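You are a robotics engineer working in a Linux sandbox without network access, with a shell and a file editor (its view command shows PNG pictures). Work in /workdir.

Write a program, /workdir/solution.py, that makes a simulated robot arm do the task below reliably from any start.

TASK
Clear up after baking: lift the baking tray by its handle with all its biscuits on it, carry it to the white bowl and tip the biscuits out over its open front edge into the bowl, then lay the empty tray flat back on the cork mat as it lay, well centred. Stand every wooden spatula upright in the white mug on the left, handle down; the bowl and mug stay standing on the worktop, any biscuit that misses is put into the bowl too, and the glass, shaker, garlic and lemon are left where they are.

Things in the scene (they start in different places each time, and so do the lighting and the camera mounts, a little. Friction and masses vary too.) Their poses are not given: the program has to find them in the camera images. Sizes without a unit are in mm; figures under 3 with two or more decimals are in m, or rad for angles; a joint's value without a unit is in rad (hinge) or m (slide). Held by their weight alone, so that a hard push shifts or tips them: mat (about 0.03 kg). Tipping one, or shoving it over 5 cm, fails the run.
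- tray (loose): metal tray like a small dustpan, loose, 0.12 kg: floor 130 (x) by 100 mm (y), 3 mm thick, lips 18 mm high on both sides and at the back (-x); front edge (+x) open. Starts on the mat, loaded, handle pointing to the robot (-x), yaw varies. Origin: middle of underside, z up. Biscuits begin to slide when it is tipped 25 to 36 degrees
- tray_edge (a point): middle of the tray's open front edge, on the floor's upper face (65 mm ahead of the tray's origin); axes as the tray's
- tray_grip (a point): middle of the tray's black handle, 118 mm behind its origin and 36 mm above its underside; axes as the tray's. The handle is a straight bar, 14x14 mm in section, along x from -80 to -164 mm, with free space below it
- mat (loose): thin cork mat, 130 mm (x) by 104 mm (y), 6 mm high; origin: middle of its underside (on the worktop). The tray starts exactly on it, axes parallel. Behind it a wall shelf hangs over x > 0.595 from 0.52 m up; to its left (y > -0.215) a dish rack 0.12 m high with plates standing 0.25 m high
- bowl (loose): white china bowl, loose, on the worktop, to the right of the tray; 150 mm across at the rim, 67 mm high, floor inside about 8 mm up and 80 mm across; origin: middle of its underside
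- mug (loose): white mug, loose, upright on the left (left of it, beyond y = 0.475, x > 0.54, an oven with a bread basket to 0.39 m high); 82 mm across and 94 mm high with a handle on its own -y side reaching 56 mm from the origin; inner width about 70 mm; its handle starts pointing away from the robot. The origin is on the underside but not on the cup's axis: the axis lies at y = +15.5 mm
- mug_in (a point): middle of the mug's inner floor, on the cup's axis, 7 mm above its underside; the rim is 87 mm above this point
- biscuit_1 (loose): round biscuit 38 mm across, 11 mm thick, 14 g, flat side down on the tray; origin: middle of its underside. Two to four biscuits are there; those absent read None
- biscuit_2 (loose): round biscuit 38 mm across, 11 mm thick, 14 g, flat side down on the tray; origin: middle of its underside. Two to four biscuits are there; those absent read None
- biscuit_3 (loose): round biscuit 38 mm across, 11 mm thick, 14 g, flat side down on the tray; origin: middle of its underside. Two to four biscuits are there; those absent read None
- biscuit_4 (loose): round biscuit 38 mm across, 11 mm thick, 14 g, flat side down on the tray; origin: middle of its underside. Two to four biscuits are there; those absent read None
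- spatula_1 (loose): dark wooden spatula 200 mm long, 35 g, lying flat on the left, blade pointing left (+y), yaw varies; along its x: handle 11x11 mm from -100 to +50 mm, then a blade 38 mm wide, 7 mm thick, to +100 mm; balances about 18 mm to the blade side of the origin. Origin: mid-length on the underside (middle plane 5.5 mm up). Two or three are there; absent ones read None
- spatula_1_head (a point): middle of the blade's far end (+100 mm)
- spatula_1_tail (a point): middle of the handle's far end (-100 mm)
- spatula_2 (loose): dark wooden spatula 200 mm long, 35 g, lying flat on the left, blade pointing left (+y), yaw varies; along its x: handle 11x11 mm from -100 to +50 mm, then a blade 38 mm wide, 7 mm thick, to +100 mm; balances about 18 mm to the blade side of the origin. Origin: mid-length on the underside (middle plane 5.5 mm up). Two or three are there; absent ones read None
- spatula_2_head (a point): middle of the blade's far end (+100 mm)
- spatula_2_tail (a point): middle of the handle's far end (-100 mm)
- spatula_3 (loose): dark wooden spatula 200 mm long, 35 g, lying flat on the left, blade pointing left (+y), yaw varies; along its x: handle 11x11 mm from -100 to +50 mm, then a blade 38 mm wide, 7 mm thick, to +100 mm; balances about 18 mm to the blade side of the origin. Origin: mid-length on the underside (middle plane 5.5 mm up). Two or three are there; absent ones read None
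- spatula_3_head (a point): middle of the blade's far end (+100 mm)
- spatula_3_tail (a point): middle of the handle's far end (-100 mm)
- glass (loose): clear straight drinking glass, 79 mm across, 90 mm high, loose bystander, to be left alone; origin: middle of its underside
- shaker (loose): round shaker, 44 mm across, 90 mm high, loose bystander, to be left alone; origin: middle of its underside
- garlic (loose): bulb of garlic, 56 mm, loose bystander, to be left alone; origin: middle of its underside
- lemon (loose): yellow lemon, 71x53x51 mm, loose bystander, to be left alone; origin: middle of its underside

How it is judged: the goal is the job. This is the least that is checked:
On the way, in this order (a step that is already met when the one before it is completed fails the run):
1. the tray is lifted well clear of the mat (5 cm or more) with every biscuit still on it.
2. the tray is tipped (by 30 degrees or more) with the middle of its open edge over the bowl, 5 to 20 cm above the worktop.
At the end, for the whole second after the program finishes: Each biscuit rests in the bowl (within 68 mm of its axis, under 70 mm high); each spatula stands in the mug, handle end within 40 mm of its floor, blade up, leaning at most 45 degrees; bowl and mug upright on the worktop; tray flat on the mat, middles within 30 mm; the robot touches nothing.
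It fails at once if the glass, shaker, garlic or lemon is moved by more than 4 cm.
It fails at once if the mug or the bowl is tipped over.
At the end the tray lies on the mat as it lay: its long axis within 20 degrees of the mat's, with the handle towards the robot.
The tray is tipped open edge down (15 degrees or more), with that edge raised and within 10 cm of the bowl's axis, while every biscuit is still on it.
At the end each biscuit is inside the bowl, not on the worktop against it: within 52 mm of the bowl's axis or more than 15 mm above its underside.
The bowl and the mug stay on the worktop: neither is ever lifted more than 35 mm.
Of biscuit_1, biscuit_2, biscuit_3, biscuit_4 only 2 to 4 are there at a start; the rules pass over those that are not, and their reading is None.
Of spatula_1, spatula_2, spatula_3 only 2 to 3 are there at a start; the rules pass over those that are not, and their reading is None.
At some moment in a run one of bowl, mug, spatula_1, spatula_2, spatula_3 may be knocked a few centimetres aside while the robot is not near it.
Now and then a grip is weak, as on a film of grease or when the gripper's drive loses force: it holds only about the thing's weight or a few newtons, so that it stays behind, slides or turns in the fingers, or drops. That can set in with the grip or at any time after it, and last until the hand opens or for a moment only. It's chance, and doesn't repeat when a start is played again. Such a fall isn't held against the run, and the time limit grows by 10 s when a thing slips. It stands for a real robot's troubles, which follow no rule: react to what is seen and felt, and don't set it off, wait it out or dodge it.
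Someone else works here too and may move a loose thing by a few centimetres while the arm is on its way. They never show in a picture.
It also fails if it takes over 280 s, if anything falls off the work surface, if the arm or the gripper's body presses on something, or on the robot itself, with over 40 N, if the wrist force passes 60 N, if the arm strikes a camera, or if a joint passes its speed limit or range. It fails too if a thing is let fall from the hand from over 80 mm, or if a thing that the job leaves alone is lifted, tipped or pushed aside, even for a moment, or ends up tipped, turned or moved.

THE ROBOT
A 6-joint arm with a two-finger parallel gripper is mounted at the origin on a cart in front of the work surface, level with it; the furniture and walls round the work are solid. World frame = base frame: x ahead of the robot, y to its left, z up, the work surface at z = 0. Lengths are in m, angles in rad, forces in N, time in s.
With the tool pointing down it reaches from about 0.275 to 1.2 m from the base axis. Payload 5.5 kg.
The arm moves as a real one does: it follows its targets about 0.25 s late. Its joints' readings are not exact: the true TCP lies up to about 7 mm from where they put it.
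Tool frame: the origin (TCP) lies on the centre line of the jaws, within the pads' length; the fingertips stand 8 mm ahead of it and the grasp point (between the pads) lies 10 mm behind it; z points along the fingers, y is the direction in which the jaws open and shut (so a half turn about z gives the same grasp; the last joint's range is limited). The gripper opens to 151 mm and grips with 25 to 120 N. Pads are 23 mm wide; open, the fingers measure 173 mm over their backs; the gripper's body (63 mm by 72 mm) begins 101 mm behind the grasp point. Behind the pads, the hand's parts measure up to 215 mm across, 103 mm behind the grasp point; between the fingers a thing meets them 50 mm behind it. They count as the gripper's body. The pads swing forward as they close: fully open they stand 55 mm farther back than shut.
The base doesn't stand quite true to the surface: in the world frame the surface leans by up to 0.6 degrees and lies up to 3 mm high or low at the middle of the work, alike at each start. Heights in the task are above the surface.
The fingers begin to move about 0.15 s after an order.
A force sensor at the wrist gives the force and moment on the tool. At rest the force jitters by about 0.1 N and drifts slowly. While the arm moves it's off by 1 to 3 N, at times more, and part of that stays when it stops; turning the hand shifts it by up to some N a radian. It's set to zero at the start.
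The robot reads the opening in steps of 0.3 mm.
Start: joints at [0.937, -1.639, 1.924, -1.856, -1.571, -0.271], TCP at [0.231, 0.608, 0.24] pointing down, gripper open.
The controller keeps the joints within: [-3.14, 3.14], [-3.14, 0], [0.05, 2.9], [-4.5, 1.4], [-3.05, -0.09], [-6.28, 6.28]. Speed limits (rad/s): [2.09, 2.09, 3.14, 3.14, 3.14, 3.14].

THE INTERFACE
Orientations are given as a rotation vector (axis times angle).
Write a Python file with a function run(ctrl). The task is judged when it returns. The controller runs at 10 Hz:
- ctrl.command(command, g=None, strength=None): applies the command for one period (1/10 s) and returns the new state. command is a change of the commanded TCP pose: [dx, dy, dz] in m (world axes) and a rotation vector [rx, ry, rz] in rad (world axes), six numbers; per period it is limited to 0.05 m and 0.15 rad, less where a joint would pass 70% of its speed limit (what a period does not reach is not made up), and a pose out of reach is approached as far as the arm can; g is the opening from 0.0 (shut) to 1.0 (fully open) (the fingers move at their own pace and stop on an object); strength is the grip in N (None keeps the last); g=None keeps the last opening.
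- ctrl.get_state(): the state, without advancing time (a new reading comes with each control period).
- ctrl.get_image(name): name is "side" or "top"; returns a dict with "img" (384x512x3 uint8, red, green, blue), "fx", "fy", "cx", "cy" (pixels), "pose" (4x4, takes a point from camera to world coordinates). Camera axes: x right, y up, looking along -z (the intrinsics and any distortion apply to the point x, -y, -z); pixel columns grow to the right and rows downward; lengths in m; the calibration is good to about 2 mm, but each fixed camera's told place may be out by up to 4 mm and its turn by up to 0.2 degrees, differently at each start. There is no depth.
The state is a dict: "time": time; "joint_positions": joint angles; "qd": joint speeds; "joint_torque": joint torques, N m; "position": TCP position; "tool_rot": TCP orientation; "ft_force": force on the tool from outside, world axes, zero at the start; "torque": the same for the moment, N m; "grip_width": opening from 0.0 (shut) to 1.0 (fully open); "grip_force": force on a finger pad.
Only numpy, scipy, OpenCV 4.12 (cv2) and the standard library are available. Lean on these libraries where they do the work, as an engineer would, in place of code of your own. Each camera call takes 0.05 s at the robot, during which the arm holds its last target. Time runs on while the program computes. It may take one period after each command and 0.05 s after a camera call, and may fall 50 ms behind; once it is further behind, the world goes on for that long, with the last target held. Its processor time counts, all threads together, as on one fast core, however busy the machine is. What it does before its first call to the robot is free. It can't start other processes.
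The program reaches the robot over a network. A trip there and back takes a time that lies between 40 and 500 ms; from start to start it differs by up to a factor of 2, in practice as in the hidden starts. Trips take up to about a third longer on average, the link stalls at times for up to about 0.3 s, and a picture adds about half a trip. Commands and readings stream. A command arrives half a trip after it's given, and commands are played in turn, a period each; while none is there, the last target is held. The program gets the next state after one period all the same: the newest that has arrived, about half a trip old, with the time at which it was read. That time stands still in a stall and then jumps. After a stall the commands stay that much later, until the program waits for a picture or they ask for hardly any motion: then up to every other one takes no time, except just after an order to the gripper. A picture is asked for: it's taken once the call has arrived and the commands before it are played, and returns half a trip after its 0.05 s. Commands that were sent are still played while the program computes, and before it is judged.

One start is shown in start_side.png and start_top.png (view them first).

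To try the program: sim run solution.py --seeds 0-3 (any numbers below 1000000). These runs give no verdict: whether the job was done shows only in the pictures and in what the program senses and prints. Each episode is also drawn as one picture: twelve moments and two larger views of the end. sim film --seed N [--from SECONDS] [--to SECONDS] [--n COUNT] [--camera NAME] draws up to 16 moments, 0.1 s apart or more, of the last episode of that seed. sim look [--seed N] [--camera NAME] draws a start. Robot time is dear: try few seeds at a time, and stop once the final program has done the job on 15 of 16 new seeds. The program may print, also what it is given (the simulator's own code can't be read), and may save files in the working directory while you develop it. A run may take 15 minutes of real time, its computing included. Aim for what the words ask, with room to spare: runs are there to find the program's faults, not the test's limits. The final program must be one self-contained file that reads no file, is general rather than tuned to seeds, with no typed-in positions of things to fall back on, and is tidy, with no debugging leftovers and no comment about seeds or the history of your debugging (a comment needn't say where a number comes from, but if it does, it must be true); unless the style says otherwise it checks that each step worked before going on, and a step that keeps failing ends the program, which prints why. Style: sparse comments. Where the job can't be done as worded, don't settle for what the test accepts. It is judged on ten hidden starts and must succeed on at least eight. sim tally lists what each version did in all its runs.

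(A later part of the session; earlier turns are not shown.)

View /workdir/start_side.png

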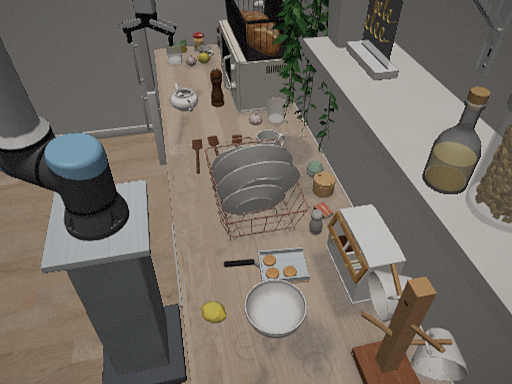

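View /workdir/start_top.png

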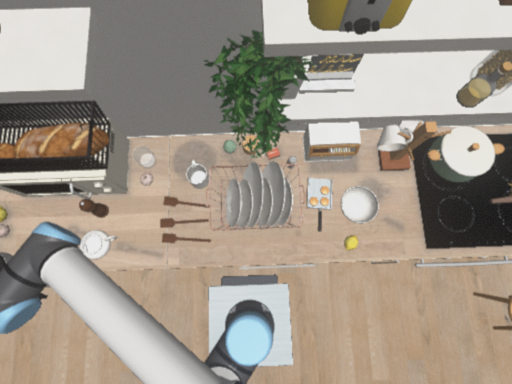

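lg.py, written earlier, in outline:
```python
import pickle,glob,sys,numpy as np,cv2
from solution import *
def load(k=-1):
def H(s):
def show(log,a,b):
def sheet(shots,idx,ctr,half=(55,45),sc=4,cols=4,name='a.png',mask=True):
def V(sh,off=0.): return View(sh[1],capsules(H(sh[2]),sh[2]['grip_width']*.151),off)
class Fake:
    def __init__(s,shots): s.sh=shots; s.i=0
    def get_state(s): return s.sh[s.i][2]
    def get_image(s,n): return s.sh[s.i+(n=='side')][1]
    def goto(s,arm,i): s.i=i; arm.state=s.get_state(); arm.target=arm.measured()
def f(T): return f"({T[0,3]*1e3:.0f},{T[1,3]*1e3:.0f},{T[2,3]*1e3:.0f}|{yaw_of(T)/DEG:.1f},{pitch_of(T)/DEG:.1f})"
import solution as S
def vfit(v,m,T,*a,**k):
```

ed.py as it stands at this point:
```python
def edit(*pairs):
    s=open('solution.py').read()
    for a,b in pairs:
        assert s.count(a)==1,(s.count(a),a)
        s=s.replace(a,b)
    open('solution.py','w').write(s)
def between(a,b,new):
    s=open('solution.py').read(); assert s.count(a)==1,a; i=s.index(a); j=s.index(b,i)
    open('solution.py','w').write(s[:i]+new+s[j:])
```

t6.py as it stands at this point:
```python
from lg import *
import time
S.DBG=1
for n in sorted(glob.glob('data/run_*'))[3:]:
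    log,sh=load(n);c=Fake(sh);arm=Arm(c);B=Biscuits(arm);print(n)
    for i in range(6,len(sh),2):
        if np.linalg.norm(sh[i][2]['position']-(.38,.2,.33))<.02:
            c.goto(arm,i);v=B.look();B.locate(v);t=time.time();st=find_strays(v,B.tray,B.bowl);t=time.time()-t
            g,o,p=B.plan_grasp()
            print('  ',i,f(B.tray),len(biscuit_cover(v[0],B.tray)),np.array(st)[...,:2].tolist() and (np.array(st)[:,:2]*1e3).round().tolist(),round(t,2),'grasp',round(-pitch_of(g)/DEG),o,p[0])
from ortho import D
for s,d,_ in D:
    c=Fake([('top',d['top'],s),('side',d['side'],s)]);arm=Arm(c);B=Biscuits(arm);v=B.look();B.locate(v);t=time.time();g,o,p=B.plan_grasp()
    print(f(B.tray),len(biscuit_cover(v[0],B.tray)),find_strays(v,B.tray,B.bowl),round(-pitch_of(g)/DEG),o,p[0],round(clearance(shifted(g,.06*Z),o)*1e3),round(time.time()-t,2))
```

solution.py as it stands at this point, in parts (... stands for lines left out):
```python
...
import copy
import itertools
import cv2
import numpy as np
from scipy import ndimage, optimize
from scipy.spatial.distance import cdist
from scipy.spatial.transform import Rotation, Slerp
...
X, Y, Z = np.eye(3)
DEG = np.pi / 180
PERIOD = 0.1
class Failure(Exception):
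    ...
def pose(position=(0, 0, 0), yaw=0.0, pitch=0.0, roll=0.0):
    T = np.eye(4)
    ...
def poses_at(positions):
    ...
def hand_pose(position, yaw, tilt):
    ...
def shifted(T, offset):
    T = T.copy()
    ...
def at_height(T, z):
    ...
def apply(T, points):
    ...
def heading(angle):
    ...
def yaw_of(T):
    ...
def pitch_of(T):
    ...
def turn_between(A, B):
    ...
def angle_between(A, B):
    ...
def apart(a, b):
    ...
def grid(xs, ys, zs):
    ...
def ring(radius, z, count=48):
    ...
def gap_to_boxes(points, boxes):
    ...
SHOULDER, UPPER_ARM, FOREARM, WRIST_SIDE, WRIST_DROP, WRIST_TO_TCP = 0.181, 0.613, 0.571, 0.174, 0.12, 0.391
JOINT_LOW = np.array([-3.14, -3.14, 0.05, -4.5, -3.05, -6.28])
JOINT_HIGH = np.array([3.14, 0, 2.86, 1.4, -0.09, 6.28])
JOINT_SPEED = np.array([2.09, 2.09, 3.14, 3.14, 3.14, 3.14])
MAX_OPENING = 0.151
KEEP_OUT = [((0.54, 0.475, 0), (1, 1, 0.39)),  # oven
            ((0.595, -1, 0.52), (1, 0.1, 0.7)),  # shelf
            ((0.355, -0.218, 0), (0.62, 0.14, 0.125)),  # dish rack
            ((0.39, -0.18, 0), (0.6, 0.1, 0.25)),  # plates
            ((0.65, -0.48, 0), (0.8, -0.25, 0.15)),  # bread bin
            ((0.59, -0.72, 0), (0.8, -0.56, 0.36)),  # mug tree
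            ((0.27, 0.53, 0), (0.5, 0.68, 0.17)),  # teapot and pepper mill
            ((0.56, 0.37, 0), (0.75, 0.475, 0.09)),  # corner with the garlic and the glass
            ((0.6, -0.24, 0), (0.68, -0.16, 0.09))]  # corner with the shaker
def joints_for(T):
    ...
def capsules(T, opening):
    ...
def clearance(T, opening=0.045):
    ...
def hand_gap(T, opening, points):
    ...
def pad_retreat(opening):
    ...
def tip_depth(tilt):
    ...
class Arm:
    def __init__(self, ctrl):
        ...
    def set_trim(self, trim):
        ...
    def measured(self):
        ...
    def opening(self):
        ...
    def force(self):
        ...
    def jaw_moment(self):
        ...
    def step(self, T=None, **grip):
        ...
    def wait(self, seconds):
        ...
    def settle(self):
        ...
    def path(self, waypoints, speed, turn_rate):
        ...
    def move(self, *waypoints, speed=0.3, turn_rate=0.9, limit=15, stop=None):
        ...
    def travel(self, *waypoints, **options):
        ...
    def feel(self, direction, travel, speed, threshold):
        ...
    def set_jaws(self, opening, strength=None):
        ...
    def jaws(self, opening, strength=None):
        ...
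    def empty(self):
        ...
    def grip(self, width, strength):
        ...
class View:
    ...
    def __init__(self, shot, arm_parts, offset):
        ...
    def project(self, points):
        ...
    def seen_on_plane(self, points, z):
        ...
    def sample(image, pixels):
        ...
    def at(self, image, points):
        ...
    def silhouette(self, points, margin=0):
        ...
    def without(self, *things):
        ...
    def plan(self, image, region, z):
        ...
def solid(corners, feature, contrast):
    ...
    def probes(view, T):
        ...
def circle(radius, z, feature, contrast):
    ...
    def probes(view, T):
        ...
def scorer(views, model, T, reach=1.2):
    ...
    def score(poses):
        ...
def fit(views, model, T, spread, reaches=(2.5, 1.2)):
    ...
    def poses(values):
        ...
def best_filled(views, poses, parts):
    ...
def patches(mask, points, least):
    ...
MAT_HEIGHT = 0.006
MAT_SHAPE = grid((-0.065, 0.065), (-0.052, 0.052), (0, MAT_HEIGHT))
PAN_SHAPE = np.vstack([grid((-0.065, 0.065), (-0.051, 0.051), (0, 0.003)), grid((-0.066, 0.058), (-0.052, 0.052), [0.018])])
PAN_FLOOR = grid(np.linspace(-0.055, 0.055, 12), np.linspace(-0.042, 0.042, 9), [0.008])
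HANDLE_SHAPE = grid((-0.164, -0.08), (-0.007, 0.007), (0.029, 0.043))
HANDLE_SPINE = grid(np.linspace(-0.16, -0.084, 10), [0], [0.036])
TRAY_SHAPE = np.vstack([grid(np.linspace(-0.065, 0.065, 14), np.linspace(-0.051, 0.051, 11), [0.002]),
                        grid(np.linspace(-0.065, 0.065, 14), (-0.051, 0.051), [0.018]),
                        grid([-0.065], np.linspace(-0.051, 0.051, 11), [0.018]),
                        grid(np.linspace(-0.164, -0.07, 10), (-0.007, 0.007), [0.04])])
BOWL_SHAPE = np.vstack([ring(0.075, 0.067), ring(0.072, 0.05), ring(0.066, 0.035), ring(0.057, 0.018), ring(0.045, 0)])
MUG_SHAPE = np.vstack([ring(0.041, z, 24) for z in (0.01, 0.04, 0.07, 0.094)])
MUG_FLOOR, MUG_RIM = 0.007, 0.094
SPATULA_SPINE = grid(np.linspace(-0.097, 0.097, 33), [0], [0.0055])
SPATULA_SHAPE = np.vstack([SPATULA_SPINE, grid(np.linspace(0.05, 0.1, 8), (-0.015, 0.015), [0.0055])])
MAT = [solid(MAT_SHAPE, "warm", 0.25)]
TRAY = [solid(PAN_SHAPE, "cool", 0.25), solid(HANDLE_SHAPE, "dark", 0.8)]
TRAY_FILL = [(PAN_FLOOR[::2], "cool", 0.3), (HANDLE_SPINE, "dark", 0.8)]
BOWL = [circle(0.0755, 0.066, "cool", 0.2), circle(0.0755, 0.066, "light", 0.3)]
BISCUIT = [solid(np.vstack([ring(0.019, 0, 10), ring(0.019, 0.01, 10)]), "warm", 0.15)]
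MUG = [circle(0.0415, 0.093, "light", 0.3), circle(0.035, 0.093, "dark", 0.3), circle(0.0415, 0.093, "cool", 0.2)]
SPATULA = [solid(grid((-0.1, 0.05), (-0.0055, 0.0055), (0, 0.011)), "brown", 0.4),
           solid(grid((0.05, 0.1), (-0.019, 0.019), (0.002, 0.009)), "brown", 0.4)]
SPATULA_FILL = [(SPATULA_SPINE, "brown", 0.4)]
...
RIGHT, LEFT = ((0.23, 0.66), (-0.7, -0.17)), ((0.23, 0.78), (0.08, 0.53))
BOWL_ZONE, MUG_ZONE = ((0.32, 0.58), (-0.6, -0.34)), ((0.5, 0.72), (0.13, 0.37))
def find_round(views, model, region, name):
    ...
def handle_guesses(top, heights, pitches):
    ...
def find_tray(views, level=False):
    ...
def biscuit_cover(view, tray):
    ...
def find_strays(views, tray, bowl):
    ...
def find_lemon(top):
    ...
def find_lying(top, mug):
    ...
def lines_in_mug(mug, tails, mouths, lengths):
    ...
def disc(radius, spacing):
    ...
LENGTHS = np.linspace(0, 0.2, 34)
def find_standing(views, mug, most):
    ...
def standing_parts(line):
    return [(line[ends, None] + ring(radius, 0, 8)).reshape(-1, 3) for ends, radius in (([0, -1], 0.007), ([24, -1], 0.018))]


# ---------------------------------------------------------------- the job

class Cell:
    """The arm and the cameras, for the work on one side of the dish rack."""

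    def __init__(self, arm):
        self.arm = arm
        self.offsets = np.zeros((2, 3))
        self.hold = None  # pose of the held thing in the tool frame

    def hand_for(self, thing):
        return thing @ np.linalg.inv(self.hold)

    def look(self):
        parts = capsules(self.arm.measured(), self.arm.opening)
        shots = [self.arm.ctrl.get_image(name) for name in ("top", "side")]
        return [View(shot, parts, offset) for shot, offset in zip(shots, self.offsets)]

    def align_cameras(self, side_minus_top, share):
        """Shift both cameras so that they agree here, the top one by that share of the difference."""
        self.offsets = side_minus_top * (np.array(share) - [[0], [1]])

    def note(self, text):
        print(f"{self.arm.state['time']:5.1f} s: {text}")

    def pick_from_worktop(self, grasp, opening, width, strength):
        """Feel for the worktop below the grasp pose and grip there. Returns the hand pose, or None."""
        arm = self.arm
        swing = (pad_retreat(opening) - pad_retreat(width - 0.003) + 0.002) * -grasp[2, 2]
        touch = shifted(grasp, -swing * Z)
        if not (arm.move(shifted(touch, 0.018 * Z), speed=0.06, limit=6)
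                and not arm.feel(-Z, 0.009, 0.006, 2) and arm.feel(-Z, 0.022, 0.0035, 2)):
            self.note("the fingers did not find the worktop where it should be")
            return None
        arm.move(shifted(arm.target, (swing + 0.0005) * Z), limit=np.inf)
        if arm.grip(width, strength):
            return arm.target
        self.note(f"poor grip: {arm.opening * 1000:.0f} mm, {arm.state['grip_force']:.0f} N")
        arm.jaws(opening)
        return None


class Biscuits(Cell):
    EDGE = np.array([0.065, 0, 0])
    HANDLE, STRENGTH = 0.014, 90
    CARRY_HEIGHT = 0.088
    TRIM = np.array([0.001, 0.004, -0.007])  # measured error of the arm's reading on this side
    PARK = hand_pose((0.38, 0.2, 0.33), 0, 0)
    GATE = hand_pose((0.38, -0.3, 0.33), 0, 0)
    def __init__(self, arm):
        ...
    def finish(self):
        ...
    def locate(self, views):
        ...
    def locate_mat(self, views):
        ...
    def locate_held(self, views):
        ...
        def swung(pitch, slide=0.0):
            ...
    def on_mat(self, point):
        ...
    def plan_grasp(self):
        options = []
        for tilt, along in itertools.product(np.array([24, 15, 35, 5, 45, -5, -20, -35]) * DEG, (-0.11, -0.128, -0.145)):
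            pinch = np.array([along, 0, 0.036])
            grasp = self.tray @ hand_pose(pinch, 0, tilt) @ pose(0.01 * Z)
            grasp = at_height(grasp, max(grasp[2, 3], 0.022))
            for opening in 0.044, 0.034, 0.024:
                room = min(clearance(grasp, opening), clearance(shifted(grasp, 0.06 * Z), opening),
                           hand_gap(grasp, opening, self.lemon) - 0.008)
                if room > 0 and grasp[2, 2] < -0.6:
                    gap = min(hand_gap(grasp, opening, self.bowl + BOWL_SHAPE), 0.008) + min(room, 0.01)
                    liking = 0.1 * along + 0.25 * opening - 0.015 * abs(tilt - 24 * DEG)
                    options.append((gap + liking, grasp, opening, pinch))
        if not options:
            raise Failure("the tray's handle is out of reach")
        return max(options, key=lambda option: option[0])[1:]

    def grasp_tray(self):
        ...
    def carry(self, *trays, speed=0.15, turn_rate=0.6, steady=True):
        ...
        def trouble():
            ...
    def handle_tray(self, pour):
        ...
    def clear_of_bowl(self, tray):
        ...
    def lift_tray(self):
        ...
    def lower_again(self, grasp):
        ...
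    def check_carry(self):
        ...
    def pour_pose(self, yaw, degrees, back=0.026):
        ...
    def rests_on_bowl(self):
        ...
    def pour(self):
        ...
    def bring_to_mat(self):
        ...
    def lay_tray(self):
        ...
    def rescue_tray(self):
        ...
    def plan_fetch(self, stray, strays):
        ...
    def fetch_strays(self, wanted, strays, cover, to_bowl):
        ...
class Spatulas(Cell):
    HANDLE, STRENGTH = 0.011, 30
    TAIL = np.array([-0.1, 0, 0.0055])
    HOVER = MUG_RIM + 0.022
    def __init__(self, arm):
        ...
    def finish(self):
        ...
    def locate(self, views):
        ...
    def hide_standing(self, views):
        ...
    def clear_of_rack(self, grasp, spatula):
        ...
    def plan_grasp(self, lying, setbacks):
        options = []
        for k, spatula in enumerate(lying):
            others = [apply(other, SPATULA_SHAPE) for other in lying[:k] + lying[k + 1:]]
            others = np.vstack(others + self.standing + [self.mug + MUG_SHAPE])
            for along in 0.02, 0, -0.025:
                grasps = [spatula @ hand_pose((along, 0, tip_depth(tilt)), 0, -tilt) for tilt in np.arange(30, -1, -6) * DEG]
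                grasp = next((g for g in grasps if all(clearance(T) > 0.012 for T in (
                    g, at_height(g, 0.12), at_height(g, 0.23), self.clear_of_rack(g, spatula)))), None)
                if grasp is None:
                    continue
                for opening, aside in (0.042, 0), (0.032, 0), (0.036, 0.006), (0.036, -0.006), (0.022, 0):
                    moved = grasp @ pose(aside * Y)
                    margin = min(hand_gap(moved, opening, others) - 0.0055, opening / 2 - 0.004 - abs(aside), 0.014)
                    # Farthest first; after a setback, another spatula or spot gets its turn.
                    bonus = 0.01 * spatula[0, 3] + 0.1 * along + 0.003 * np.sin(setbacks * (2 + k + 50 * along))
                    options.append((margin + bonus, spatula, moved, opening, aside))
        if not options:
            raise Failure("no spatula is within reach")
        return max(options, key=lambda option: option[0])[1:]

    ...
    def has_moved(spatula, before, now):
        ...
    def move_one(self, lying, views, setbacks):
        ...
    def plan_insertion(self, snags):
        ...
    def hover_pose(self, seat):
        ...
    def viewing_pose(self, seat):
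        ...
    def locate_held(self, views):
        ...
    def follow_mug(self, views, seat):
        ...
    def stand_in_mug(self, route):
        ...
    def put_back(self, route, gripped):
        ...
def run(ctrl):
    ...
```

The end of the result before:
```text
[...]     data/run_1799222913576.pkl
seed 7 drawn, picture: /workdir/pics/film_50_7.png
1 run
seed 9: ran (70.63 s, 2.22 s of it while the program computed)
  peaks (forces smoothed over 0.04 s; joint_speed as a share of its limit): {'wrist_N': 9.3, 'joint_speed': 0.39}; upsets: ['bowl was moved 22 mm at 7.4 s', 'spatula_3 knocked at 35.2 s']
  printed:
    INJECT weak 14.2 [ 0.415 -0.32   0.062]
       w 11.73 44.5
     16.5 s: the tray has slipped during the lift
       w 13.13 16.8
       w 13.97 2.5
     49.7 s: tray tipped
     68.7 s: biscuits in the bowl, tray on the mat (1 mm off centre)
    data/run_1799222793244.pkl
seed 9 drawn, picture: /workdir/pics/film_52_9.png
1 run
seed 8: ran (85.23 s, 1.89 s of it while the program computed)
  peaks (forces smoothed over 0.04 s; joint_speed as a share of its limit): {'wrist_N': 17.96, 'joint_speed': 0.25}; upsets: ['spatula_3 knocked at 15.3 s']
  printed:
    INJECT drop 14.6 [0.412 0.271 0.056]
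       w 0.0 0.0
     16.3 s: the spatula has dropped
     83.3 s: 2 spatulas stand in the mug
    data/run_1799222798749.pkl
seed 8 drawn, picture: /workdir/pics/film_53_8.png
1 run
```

```bash
cd /workdir; python3 -c "
from lg import *
n='data/run_1799222913576.pkl';fits(n,['TRAY']);log,sh=load(n)
ii=[i for i in range(12,len(sh),2) if sh[i][2]['position'][2]>.13 or i<22];print(ii)
sheet(sh,[j for i in ii for j in(i,i+1)],(.44,-.38,.06),half=(72,56),sc=3)"
```

View /workdir/a.png

```text
0.0 img0 TRAY 1 (503,-298,6|-3.9,-0.0) -> (504,-298,6|-4.2,-0.0) 0.75
0.0 img0 TRAY 1 (504,-298,6|-4.2,-0.0) -> (503,-292,6|-3.2,-0.0) 0.73
0.0 img4 TRAY 2 (502,-294,6|-3.5,-0.0) -> (503,-296,6|-3.3,-0.0) 0.75
7.7 img6 TRAY 2 (503,-296,6|-3.3,-0.0) -> (504,-296,6|-3.3,-0.0) 0.73
14.3 img8 TRAY 2 (503,-296,35|-3.3,0.0) -> (505,-295,32|-3.3,0.0) 0.78
18.7 img10 TRAY 2 (374,-387,88|-49.9,0.0) -> (372,-389,87|-49.9,0.0) 0.6
18.7 img10 TRAY 2 (369,-382,71|-49.9,9.0) -> (372,-389,87|-49.9,-0.5) 0.6
18.7 img10 TRAY 2 (374,-387,88|-49.9,0.0) -> (372,-390,87|-49.9,-0.3) 0.6
24.0 img12 TRAY 2 (380,-396,113|-50.0,32.8) -> (387,-408,105|-50.0,32.8) 0.15
24.0 img12 TRAY 2 (371,-385,103|-50.0,41.8) -> (375,-368,105|-50.0,37.8) 0.16
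24.0 img12 TRAY 2 (377,-393,109|-50.0,35.8) -> (389,-406,102|-50.0,30.0) 0.14
30.2 img14 TRAY 2 (370,-362,6|-39.3,-0.0) -> (369,-365,6|-41.1,-0.0) 0.33
30.2 img14 TRAY 2 (379,-361,43|-35.1,-25.0) -> (375,-366,46|-35.3,-27.2) 0.69
36.0 img16 TRAY 2 (375,-366,46|-35.3,-27.2) -> (375,-366,46|-35.8,-27.3) 0.65
42.4 img18 TRAY 2 (375,-366,76|-35.3,-27.2) -> (375,-367,75|-35.3,-27.2) 0.66
48.2 img20 TRAY 2 (502,-297,31|-3.2,0.0) -> (502,-297,29|-3.2,0.0) 0.75
58.7 img22 TRAY 2 (500,-296,6|-2.9,-0.0) -> (501,-297,6|-2.3,-0.0) 0.74
85.0 img24 TRAY 2 (502,-297,6|-3.5,-0.0) -> (501,-297,6|-2.3,-0.0) 0.74
90.6 img26 TRAY 2 (501,-297,6|-2.3,-0.0) -> (501,-296,6|-2.1,-0.0) 0.72
97.0 img28 TRAY 2 (501,-297,35|-2.3,0.0) -> (503,-295,31|-2.3,0.0) 0.77
101.3 img30 TRAY 2 (374,-388,88|-49.9,0.0) -> (372,-389,86|-49.9,0.0) 0.6
101.3 img30 TRAY 2 (369,-382,71|-49.9,9.0) -> (372,-389,86|-49.9,-0.5) 0.6
101.3 img30 TRAY 2 (385,-401,101|-49.9,-6.0) -> (372,-390,87|-49.9,-0.4) 0.6
108.4 img32 TRAY 2 (386,-404,125|-50.0,46.0) -> (387,-404,123|-50.0,46.0) 0.58
108.4 img32 TRAY 2 (375,-391,118|-50.0,55.0) -> (386,-404,123|-50.0,46.6) 0.58
108.4 img32 TRAY 2 (393,-412,131|-50.0,40.0) -> (386,-404,123|-50.0,46.6) 0.58
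111.3 img34 TRAY 2 (374,-389,98|-50.0,0.1) -> (372,-387,99|-50.0,0.1) 0.65
115.8 img36 TRAY 2 (502,-297,31|-3.2,0.0) -> (502,-295,31|-3.2,0.0) 0.78
127.0 img38 TRAY 2 (499,-296,6|-2.9,-0.0) -> (501,-297,6|-2.3,-0.0) 0.75
[12, 14, 16, 18, 20, 22, 24, 32, 34, 38]
```

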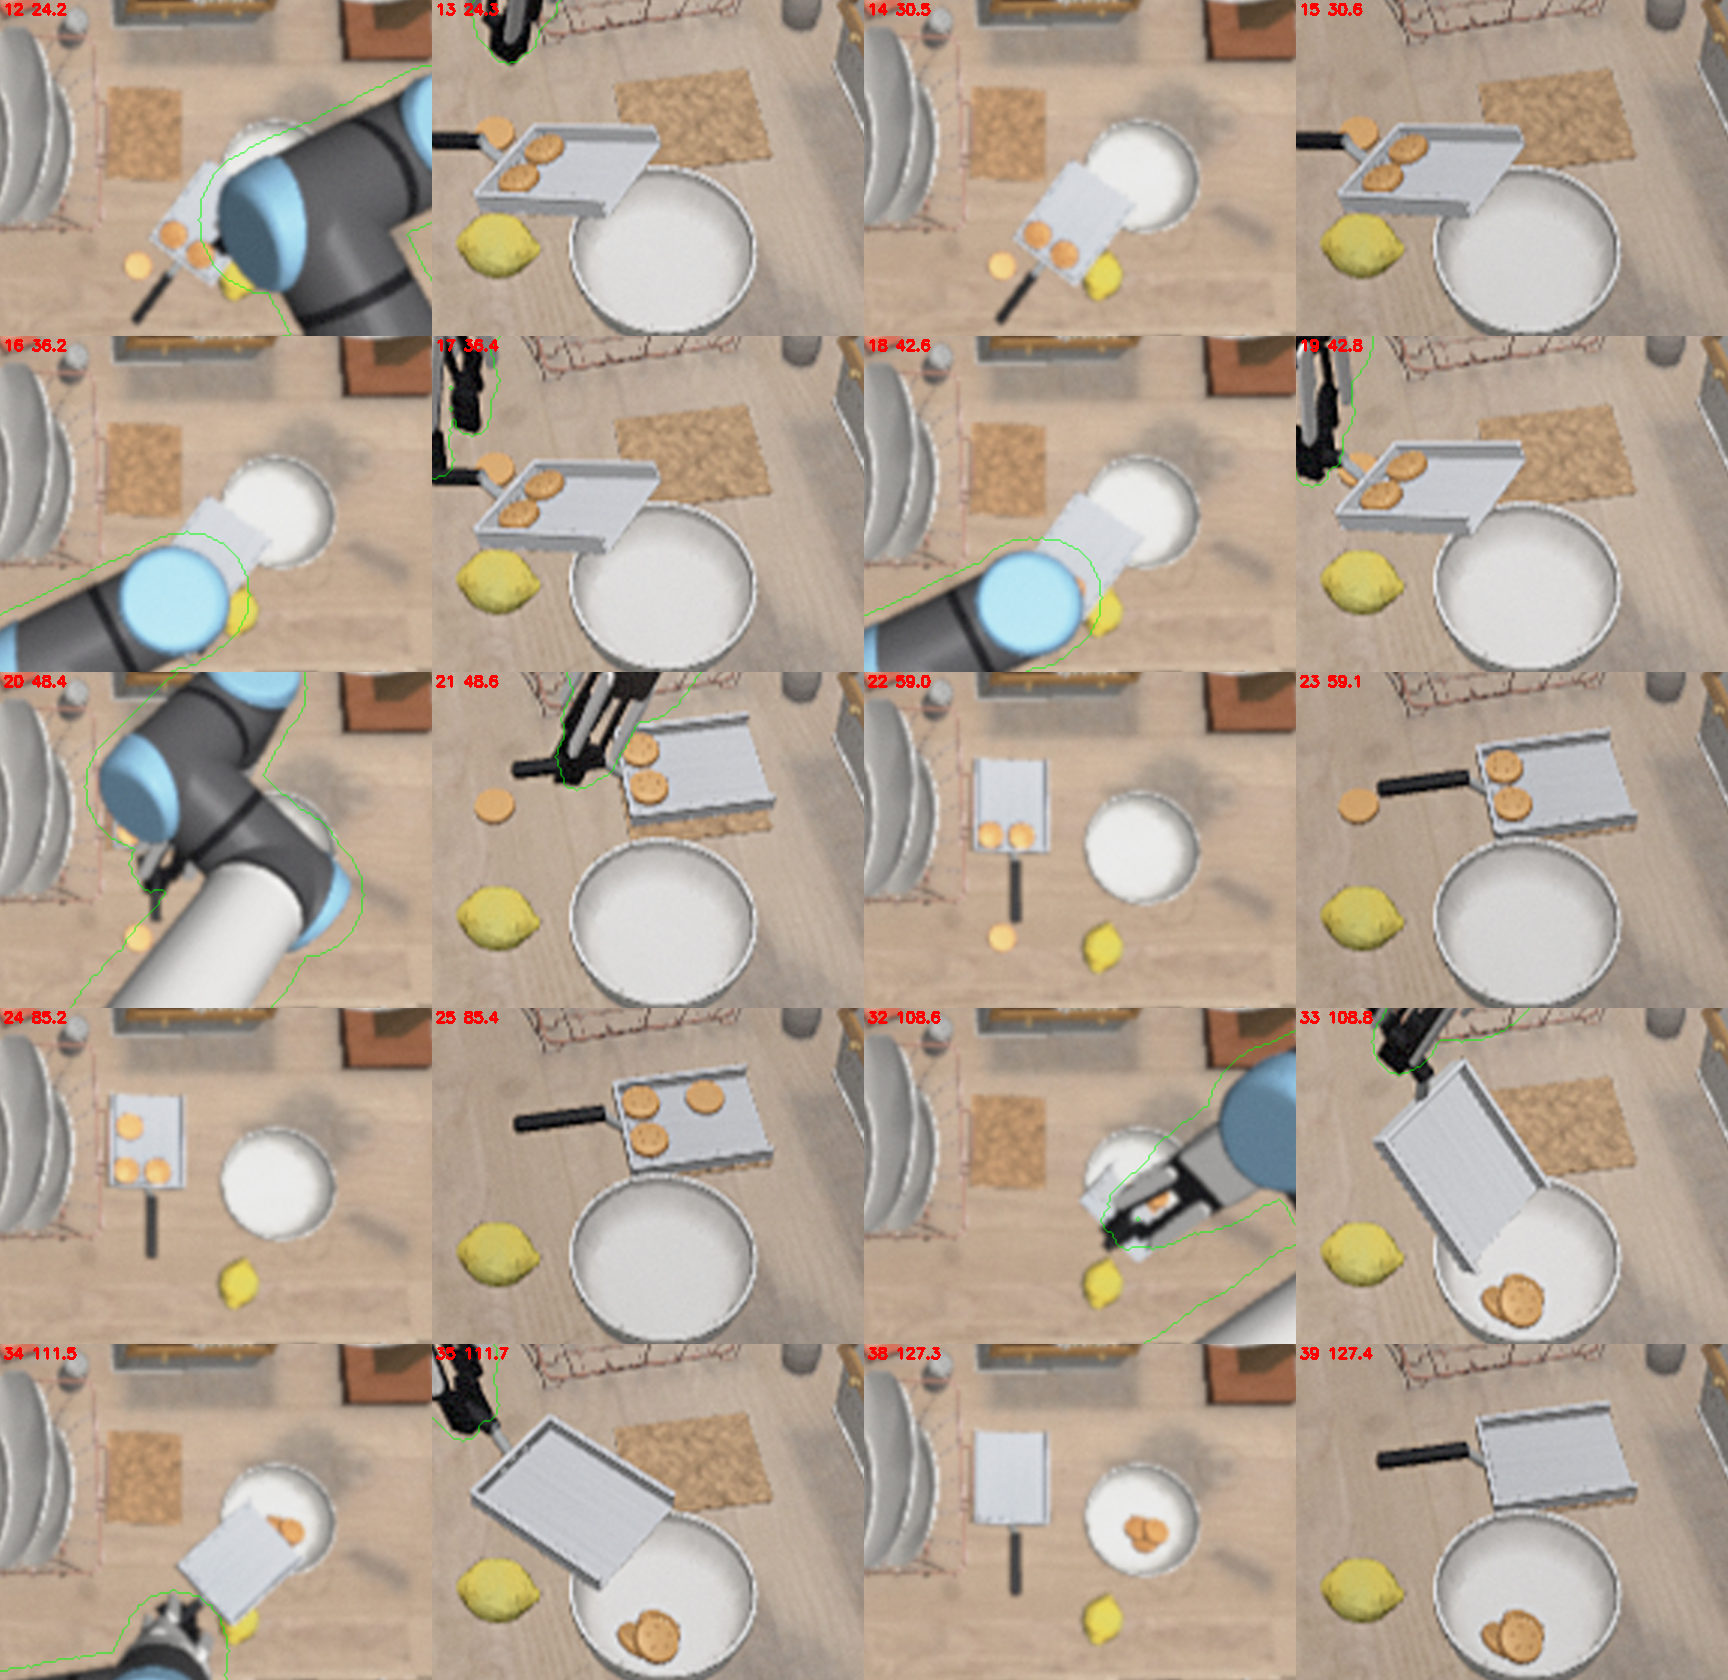

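```bash
cd /workdir; python3 - <<'E'
from ed import *
edit(("""            grasp = at_height(grasp, max(grasp[2, 3], 0.022))
""","""            grasp = at_height(grasp, max(grasp[2, 3], 0.022))
            if grasp[2, 2] > -0.6 or clearance(at_height(self.mat, self.CARRY_HEIGHT) @ np.linalg.inv(self.tray) @ grasp,
                                               self.HANDLE) < 0:
                continue
"""),("if room > 0 and grasp[2, 2] < -0.6:","if room > 0:"),
("for opening, aside in (0.042, 0), (0.032, 0), (0.036, 0.006), (0.036, -0.006), (0.022, 0):","for opening, aside in itertools.product((0.042, 0.034, 0.026), (0, 0.005, -0.005)):"),
("opening / 2 - 0.004 - abs(aside), 0.014)","opening / 2 - 0.004 - abs(aside))"),
("  # measured error of the arm's reading on this side","  # measured offset of the TCP from its reading, against this end of the worktop"),
)
s=open('solution.py').read()
s=s.replace("""            if grasp[2, 2] > -0.6 or clearance(at_height(self.mat, self.CARRY_HEIGHT) @ np.linalg.inv(self.tray) @ grasp,
                                               self.HANDLE) < 0:
""","""            over_mat = at_height(self.mat, self.CARRY_HEIGHT) @ np.linalg.inv(self.tray) @ grasp
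            if grasp[2, 2] > -0.6 or clearance(over_mat, self.HANDLE) < 0:
""").replace("    TRIM = np.array([0.001, 0.004, -0.007])  # measured offset of the TCP from its reading, against this end of the worktop","    # Measured offset of the TCP from its reading, relative to this end of the worktop.\n    TRIM = np.array([0.001, 0.004, -0.007])")
open('solution.py','w').write(s)
E
sed -i '/S.DBG=1/d' t6.py; python3 t6.py | tail -16 | cut -c1-60; awk 'length>125' solution.py; wc -l solution.py; sed -n '/^class Spatulas/,$p' solution.py; time sim run solution.py --seeds 100-103
```

```text
(505,-310,6|-6.7,-0.0) 22 [] 24 0.044 -0.11 24 0.16
(496,-294,6|6.3,-0.0) 30 [] 24 0.044 -0.11 36 0.19
(524,-303,6|-5.4,-0.0) 23 [] 24 0.044 -0.11 20 0.18
(516,-298,6|-2.5,-0.0) 34 [] 24 0.044 -0.11 21 0.18
(468,-314,6|1.3,-0.0) 19 [] 24 0.044 -0.11 46 0.18
(482,-306,6|-5.3,-0.0) 32 [] 24 0.044 -0.11 23 0.13
(501,-307,6|-1.5,-0.0) 24 [] 24 0.044 -0.11 32 0.11
(504,-296,6|-3.5,-0.0) 24 [] 24 0.044 -0.11 17 0.18
(484,-298,6|4.2,-0.0) 17 [] 24 0.044 -0.11 35 0.19
(522,-308,6|4.2,-0.0) 31 [] 24 0.044 -0.11 46 0.13
(527,-307,6|-4.6,-0.0) 13 [] 24 0.044 -0.11 25 0.17
(477,-294,6|-4.1,-0.0) 29 [] 24 0.044 -0.11 13 0.11
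(527,-295,6|-5.6,-0.0) 33 [] 24 0.044 -0.11 12 0.17
(518,-306,6|5.3,-0.0) 14 [] 24 0.044 -0.11 46 0.18
(524,-297,6|-3.1,-0.0) 32 [] 24 0.044 -0.11 19 0.18
(509,-297,6|-5.9,-0.0) 29 [] 24 0.044 -0.11 13 0.18
1189 solution.py
class Spatulas(Cell):
    HANDLE, STRENGTH = 0.011, 30
    TAIL = np.array([-0.1, 0, 0.0055])
    HOVER = MUG_RIM + 0.022

    def __init__(self, arm):
        super().__init__(arm)
        self.home = arm.target
        top, side = self.look()
        self.mug = find_round([top], MUG, MUG_ZONE, "mug")
        self.align_cameras(fit([side], MUG, pose(self.mug), (0.016, 0.022))[0][:3, 3] - self.mug, (0.5, 0.15, 0))
        self.count = len(find_lying(top, self.mug))
        if not self.count:
            raise Failure("no spatula can be seen")
        self.standing = []

    def finish(self):
        arm, setbacks, placed = self.arm, 0, 0
        arm.set_trim(np.zeros(3))
        arm.travel(self.home)
        while setbacks < 7:
            views = self.look()
            lying = self.locate(views)
            if not lying:
                if len(self.standing) < self.count:
                    raise Failure(f"only {len(self.standing)} of {self.count} spatulas can be seen in the mug")
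                self.note(f"{self.count} spatulas stand in the mug")
                return
            placed += 1
            setbacks = placed - len(self.standing) - 1
            self.move_one(lying, views, setbacks)
        raise Failure("the spatulas could not be stood in the mug")

    def locate(self, views):
        self.mug = find_round(views, MUG, MUG_ZONE, "mug")
        self.standing = find_standing(views, self.mug, self.count)
        return find_lying(self.hide_standing(views)[0], self.mug)

    def hide_standing(self, views):
        return [view.without(*(part for line in self.standing for part in standing_parts(line))) for view in views]

    def clear_of_rack(self, grasp, spatula):
        """The hand, lifted a little and drawn out from under the rack's rim."""
        ends = apply(spatula, SPATULA_SPINE[[0, -1]])
        return shifted(grasp, (min(0, 0.46 - grasp[0, 3]), max(0, 0.185 - ends[:, 1].min()), 0.07))

    def plan_grasp(self, lying, setbacks):
        options = []
        for k, spatula in enumerate(lying):
            others = [apply(other, SPATULA_SHAPE) for other in lying[:k] + lying[k + 1:]]
            others = np.vstack(others + self.standing + [self.mug + MUG_SHAPE])
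            for along in 0.02, 0, -0.025:
                grasps = [spatula @ hand_pose((along, 0, tip_depth(tilt)), 0, -tilt) for tilt in np.arange(30, -1, -6) * DEG]
                grasp = next((g for g in grasps if all(clearance(T) > 0.012 for T in (
                    g, at_height(g, 0.12), at_height(g, 0.23), self.clear_of_rack(g, spatula)))), None)
                if grasp is None:
                    continue
                for opening, aside in itertools.product((0.042, 0.034, 0.026), (0, 0.005, -0.005)):
                    moved = grasp @ pose(aside * Y)
                    margin = min(hand_gap(moved, opening, others) - 0.0055, opening / 2 - 0.004 - abs(aside))
                    # Farthest first; after a setback, another spatula or spot gets its turn.
                    bonus = 0.01 * spatula[0, 3] + 0.1 * along + 0.003 * np.sin(setbacks * (2 + k + 50 * along))
                    options.append((margin + bonus, spatula, moved, opening, aside))
        if not options:
            raise Failure("no spatula is within reach")
        return max(options, key=lambda option: option[0])[1:]

    @staticmethod
    def has_moved(spatula, before, now):
        points = apply(spatula, grid(np.linspace(-0.095, 0.095, 39), [0], [0.0055]))
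        gone = 0
        for old, new in zip(before, now):
            shown = (old.at(old.brown * old.free, points) > 0.3) & (new.at(new.free, points) > 0.99)
            bare = (new.at(new.brown, points) < 0.08) & (new.at(new.cool, points) < 0.12)
            gone += np.count_nonzero(shown & bare)
        return gone >= 3

    def move_one(self, lying, views, setbacks):
        arm = self.arm
        spatula, grasp, opening, aside = self.plan_grasp(lying, setbacks)
        # The hand turns through its home heading, so that the last joint never winds up.
        turned = np.cos(yaw_of(spatula) - 40 * DEG) < -0.2
        via = [hand_pose((0.42, 0.33, 0.26), 60 * DEG, 0)] * bool(turned)
        arm.set_jaws(opening)
        arm.travel(*via, at_height(grasp, 0.23), shifted(grasp, 0.05 * Z))
        if self.has_moved(spatula, views, self.look()):
            self.note("the spatula has been moved")
        elif (gripped := self.pick_from_worktop(grasp, opening, self.HANDLE, self.STRENGTH)) is not None:
            self.hold = np.linalg.inv(shifted(grasp @ pose(-aside * Y), 0.001 * Z)) @ spatula
            clear = self.clear_of_rack(gripped, spatula)
            route = [shifted(gripped, 0.035 * Z), clear, at_height(clear, 0.2), *via]
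            if self.stand_in_mug(route):
                arm.jaws(0.04)
                arm.wait(0.3)
                arm.travel(arm.target @ pose(-0.07 * Z), speed=0.15)
            else:
                self.put_back(route, gripped)
                arm.jaws(opening)
        arm.travel(at_height(arm.target, max(0.24, arm.target[2, 3])), *via, self.home)

    def plan_insertion(self, snags):
        """The spatula's pose with its tail on the mug's floor, leaning away from the hand."""
        lengths = np.linspace(0, 0.27, 28)
        lines, axes = lines_in_mug(self.mug, disc(0.025, 0.004), disc(0.025, 0.004), lengths)
        forward, sideways = axes @ heading(-15 * DEG), axes @ heading(75 * DEG)
        keep = (forward > 0.14) & (forward < 0.4) & (np.abs(sideways) < 0.2)
        lines, axes = lines[keep], axes[keep]
        mouths = lines[:, 0] + axes * (MUG_RIM - MUG_FLOOR) / axes[:, 2:]
        gaps = 0.029 - np.maximum(apart(lines[:, 0], self.mug), apart(mouths, self.mug))
        for other in self.standing + [self.mug + snag for snag in snags]:
            widths = np.where(lengths < 0.1, 0.0055, 0.011)[:, None] + np.where(other[:, 2] < 0.14, 0.0055, 0.011)
            between = cdist(lines.reshape(-1, 3), other).reshape(len(lines), len(lengths), -1)
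            gaps = np.minimum(gaps, (between - widths).min((1, 2)))
        # Keeping to one side leaves room for the next spatula.
        aside = np.abs(((lines[:, 0] + mouths) / 2 - self.mug) @ heading(75 * DEG))
        merits = np.minimum(gaps, 0.009) + 0.1 * aside + 0.004 * np.minimum(forward[keep], 0.26)
        options = []
        for k, yaw in itertools.product(np.argsort(-merits)[:60:6], np.array([-25, -12, -38, 5]) * DEG):
            across = np.cross(heading(yaw + np.pi), axes[k])
            across /= np.linalg.norm(across)
            T = np.eye(4)
            T[:3, :3] = np.c_[axes[k], across, np.cross(axes[k], across)]
            T[:3, 3] = lines[k, 0] - T[:3, :3] @ self.TAIL
            hand = self.hand_for(T)
            poses = hand, self.hand_for(self.hover_pose(T)), self.hand_for(self.viewing_pose(T))
            room = min(*map(clearance, poses), hand_gap(hand, 0.03, self.standing) + 0.008, hand[2, 3] - 0.09, 0.02)
            options.append((merits[k] + room - 0.003 * abs(yaw + 25 * DEG), room, T))
        _, room, T = max(options, key=lambda option: option[0])
        return T if room > 0.002 else None

    def hover_pose(self, seat):
        return shifted(seat, seat[:3, 0] * (self.HOVER - MUG_FLOOR) / seat[2, 0])

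    def viewing_pose(self, seat):
        """Beside the mug, where the spatula is not seen against those that stand in it."""
        return shifted(self.hover_pose(seat), np.array([-0.025, 0.04, 0.005]) * bool(self.standing))

    def locate_held(self, views):
        hand = self.arm.measured()
        expected = hand @ self.hold
        spatula, score = fit(views, SPATULA, expected, (0.012, 0.012, 0.012, 0.04, 0.12))
        if score < 0.45:
            pinch = apply(np.linalg.inv(expected), hand[:3, 3])
            guesses = [expected @ pose(pinch, 0, pitch) @ pose(slide * X - pinch)
                       for pitch in np.arange(-90, 91, 3) * DEG for slide in np.arange(-0.06, 0.061, 0.01)]
            turned = fit(views, SPATULA, best_filled(views, guesses, SPATULA_FILL), (0.012, 0.012, 0.012, 0.04, 0.12))
            spatula, score = max((spatula, score + 0.05), turned, key=lambda found: found[1])
        self.hold = np.linalg.inv(hand) @ spatula
        return spatula if score > 0.25 else None

    def follow_mug(self, views, seat):
        """Find the mug again; returns the seat, moved with it, and how far it went."""
        shift = find_round(views, MUG, MUG_ZONE, "mug") - self.mug
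        self.mug = self.mug + shift
        self.standing = [line + shift for line in self.standing]
        return shifted(seat, shift), np.linalg.norm(shift)

    def stand_in_mug(self, route):
        """Carry the spatula along the route and lower it into the mug; True if it can be let go."""
        arm, snags = self.arm, []
        seat = self.plan_insertion(snags)
        for _ in range(5):
            if seat is None:
                break
            if not arm.move(*route, self.hand_for(self.viewing_pose(seat)), speed=0.2, stop=arm.empty):
                break
            route = []
            views = self.look()
            seat, _ = self.follow_mug(views, seat)
            spatula = self.locate_held(self.hide_standing(views))
            if spatula is None:
                break
            if angle_between(spatula, seat) > 10 * DEG:
                self.note("the spatula has turned in the fingers")
                seat = self.plan_insertion(snags)
                continue
            hand = self.hand_for(self.hover_pose(seat))
            if not arm.move(hand, speed=0.1, limit=8, stop=arm.empty):
                continue
            seat, shift = self.follow_mug(self.look(), seat)
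            if shift > 0.006:
                continue
            down = -seat[:3, 0]
            if not arm.feel(down, 0.082, 0.025, 2.5):
                arm.feel(down, 0.042, 0.01, 2)
            tail = apply(arm.target @ self.hold, self.TAIL)
            if tail[2] < 0.04 or arm.empty():
                return True
            self.note(f"the spatula was stopped {tail[2] * 1000:.0f} mm up")
            arm.move(hand, speed=0.08, limit=25)
            snags.append(np.array([tail - self.mug]))
            seat = self.plan_insertion(snags)
        return False

    def put_back(self, route, gripped):
        arm = self.arm
        if arm.empty():
            self.note("the spatula has dropped")
            return
        self.note("laying the spatula back to grip it anew")
        if arm.target[2, 3] > 0.12:
            arm.move(at_height(arm.target, max(arm.target[2, 3], 0.22)), *route[:1:-1], speed=0.2)
        arm.move(at_height(route[1], 0.14), speed=0.15, limit=8)
        arm.move(route[1], route[0], shifted(gripped, 0.012 * Z), speed=0.04, limit=12)


def run(ctrl):
    arm = Arm(ctrl)
    try:
        biscuits, spatulas = Biscuits(arm), Spatulas(arm)
        biscuits.finish()
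        spatulas.finish()
        biscuits.finish()
    except Failure as reason:
        print("Stopped:", reason)
seed 100: ran (132.82 s, 2.07 s of it while the program computed)
  peaks (forces smoothed over 0.04 s; joint_speed as a share of its limit): {'wrist_N': 35.85, 'joint_speed': 0.39}; upsets: ['spatula_3 knocked at 7.1 s']
  printed:
     14.8 s: the tray has slipped during the lift
     46.8 s: tray tipped
     64.3 s: biscuits in the bowl, tray on the mat (1 mm off centre)
    130.5 s: 2 spatulas stand in the mug
    130.5 s: biscuits in the bowl, tray on the mat (1 mm off centre)
seed 101: ran (114.64 s, 2.27 s of it while the program computed)
  peaks (forces smoothed over 0.04 s; joint_speed as a share of its limit): {'wrist_N': 19.98, 'joint_speed': 0.39}; upsets: ['bowl knocked at 26.4 s']
  printed:
     25.2 s: tray tipped
     43.9 s: biscuits in the bowl, tray on the mat (2 mm off centre)
    112.1 s: 2 spatulas stand in the mug
    112.1 s: biscuits in the bowl, tray on the mat (1 mm off centre)
seed 102: ran (112.76 s, 2.48 s of it while the program computed)
  peaks (forces smoothed over 0.04 s; joint_speed as a share of its limit): {'wrist_N': 17.76, 'joint_speed': 0.39}; upsets: ['bowl was moved 26 mm at 6.6 s', 'spatula_2 knocked at 9.4 s']
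  printed:
     24.9 s: tray tipped
     42.8 s: biscuits in the bowl, tray on the mat (1 mm off centre)
    Stopped: only 1 of 2 spatulas can be seen in the mug
seed 103: ran (144.67 s, 2.73 s of it while the program computed)
  peaks (forces smoothed over 0.04 s; joint_speed as a share of its limit): {'wrist_N': 15.33, 'joint_speed': 0.39}; upsets: ['bowl was moved 18 mm at 7.0 s', 'spatula_2 knocked at 20.3 s']
  printed:
     26.7 s: tray tipped
     44.4 s: biscuits in the bowl, tray on the mat (1 mm off centre)
    142.1 s: 3 spatulas stand in the mug
    142.1 s: biscuits in the bowl, tray on the mat (3 mm off centre)
seed 100 drawn, picture: /workdir/pics/film_57_100.png
seed 101 drawn, picture: /workdir/pics/film_57_101.png
seed 102 drawn, picture: /workdir/pics/film_57_102.png
seed 103 drawn, picture: /workdir/pics/film_57_103.png
4 run

real	6m17.560s
user	0m0.045s
sys	0m0.012s
```

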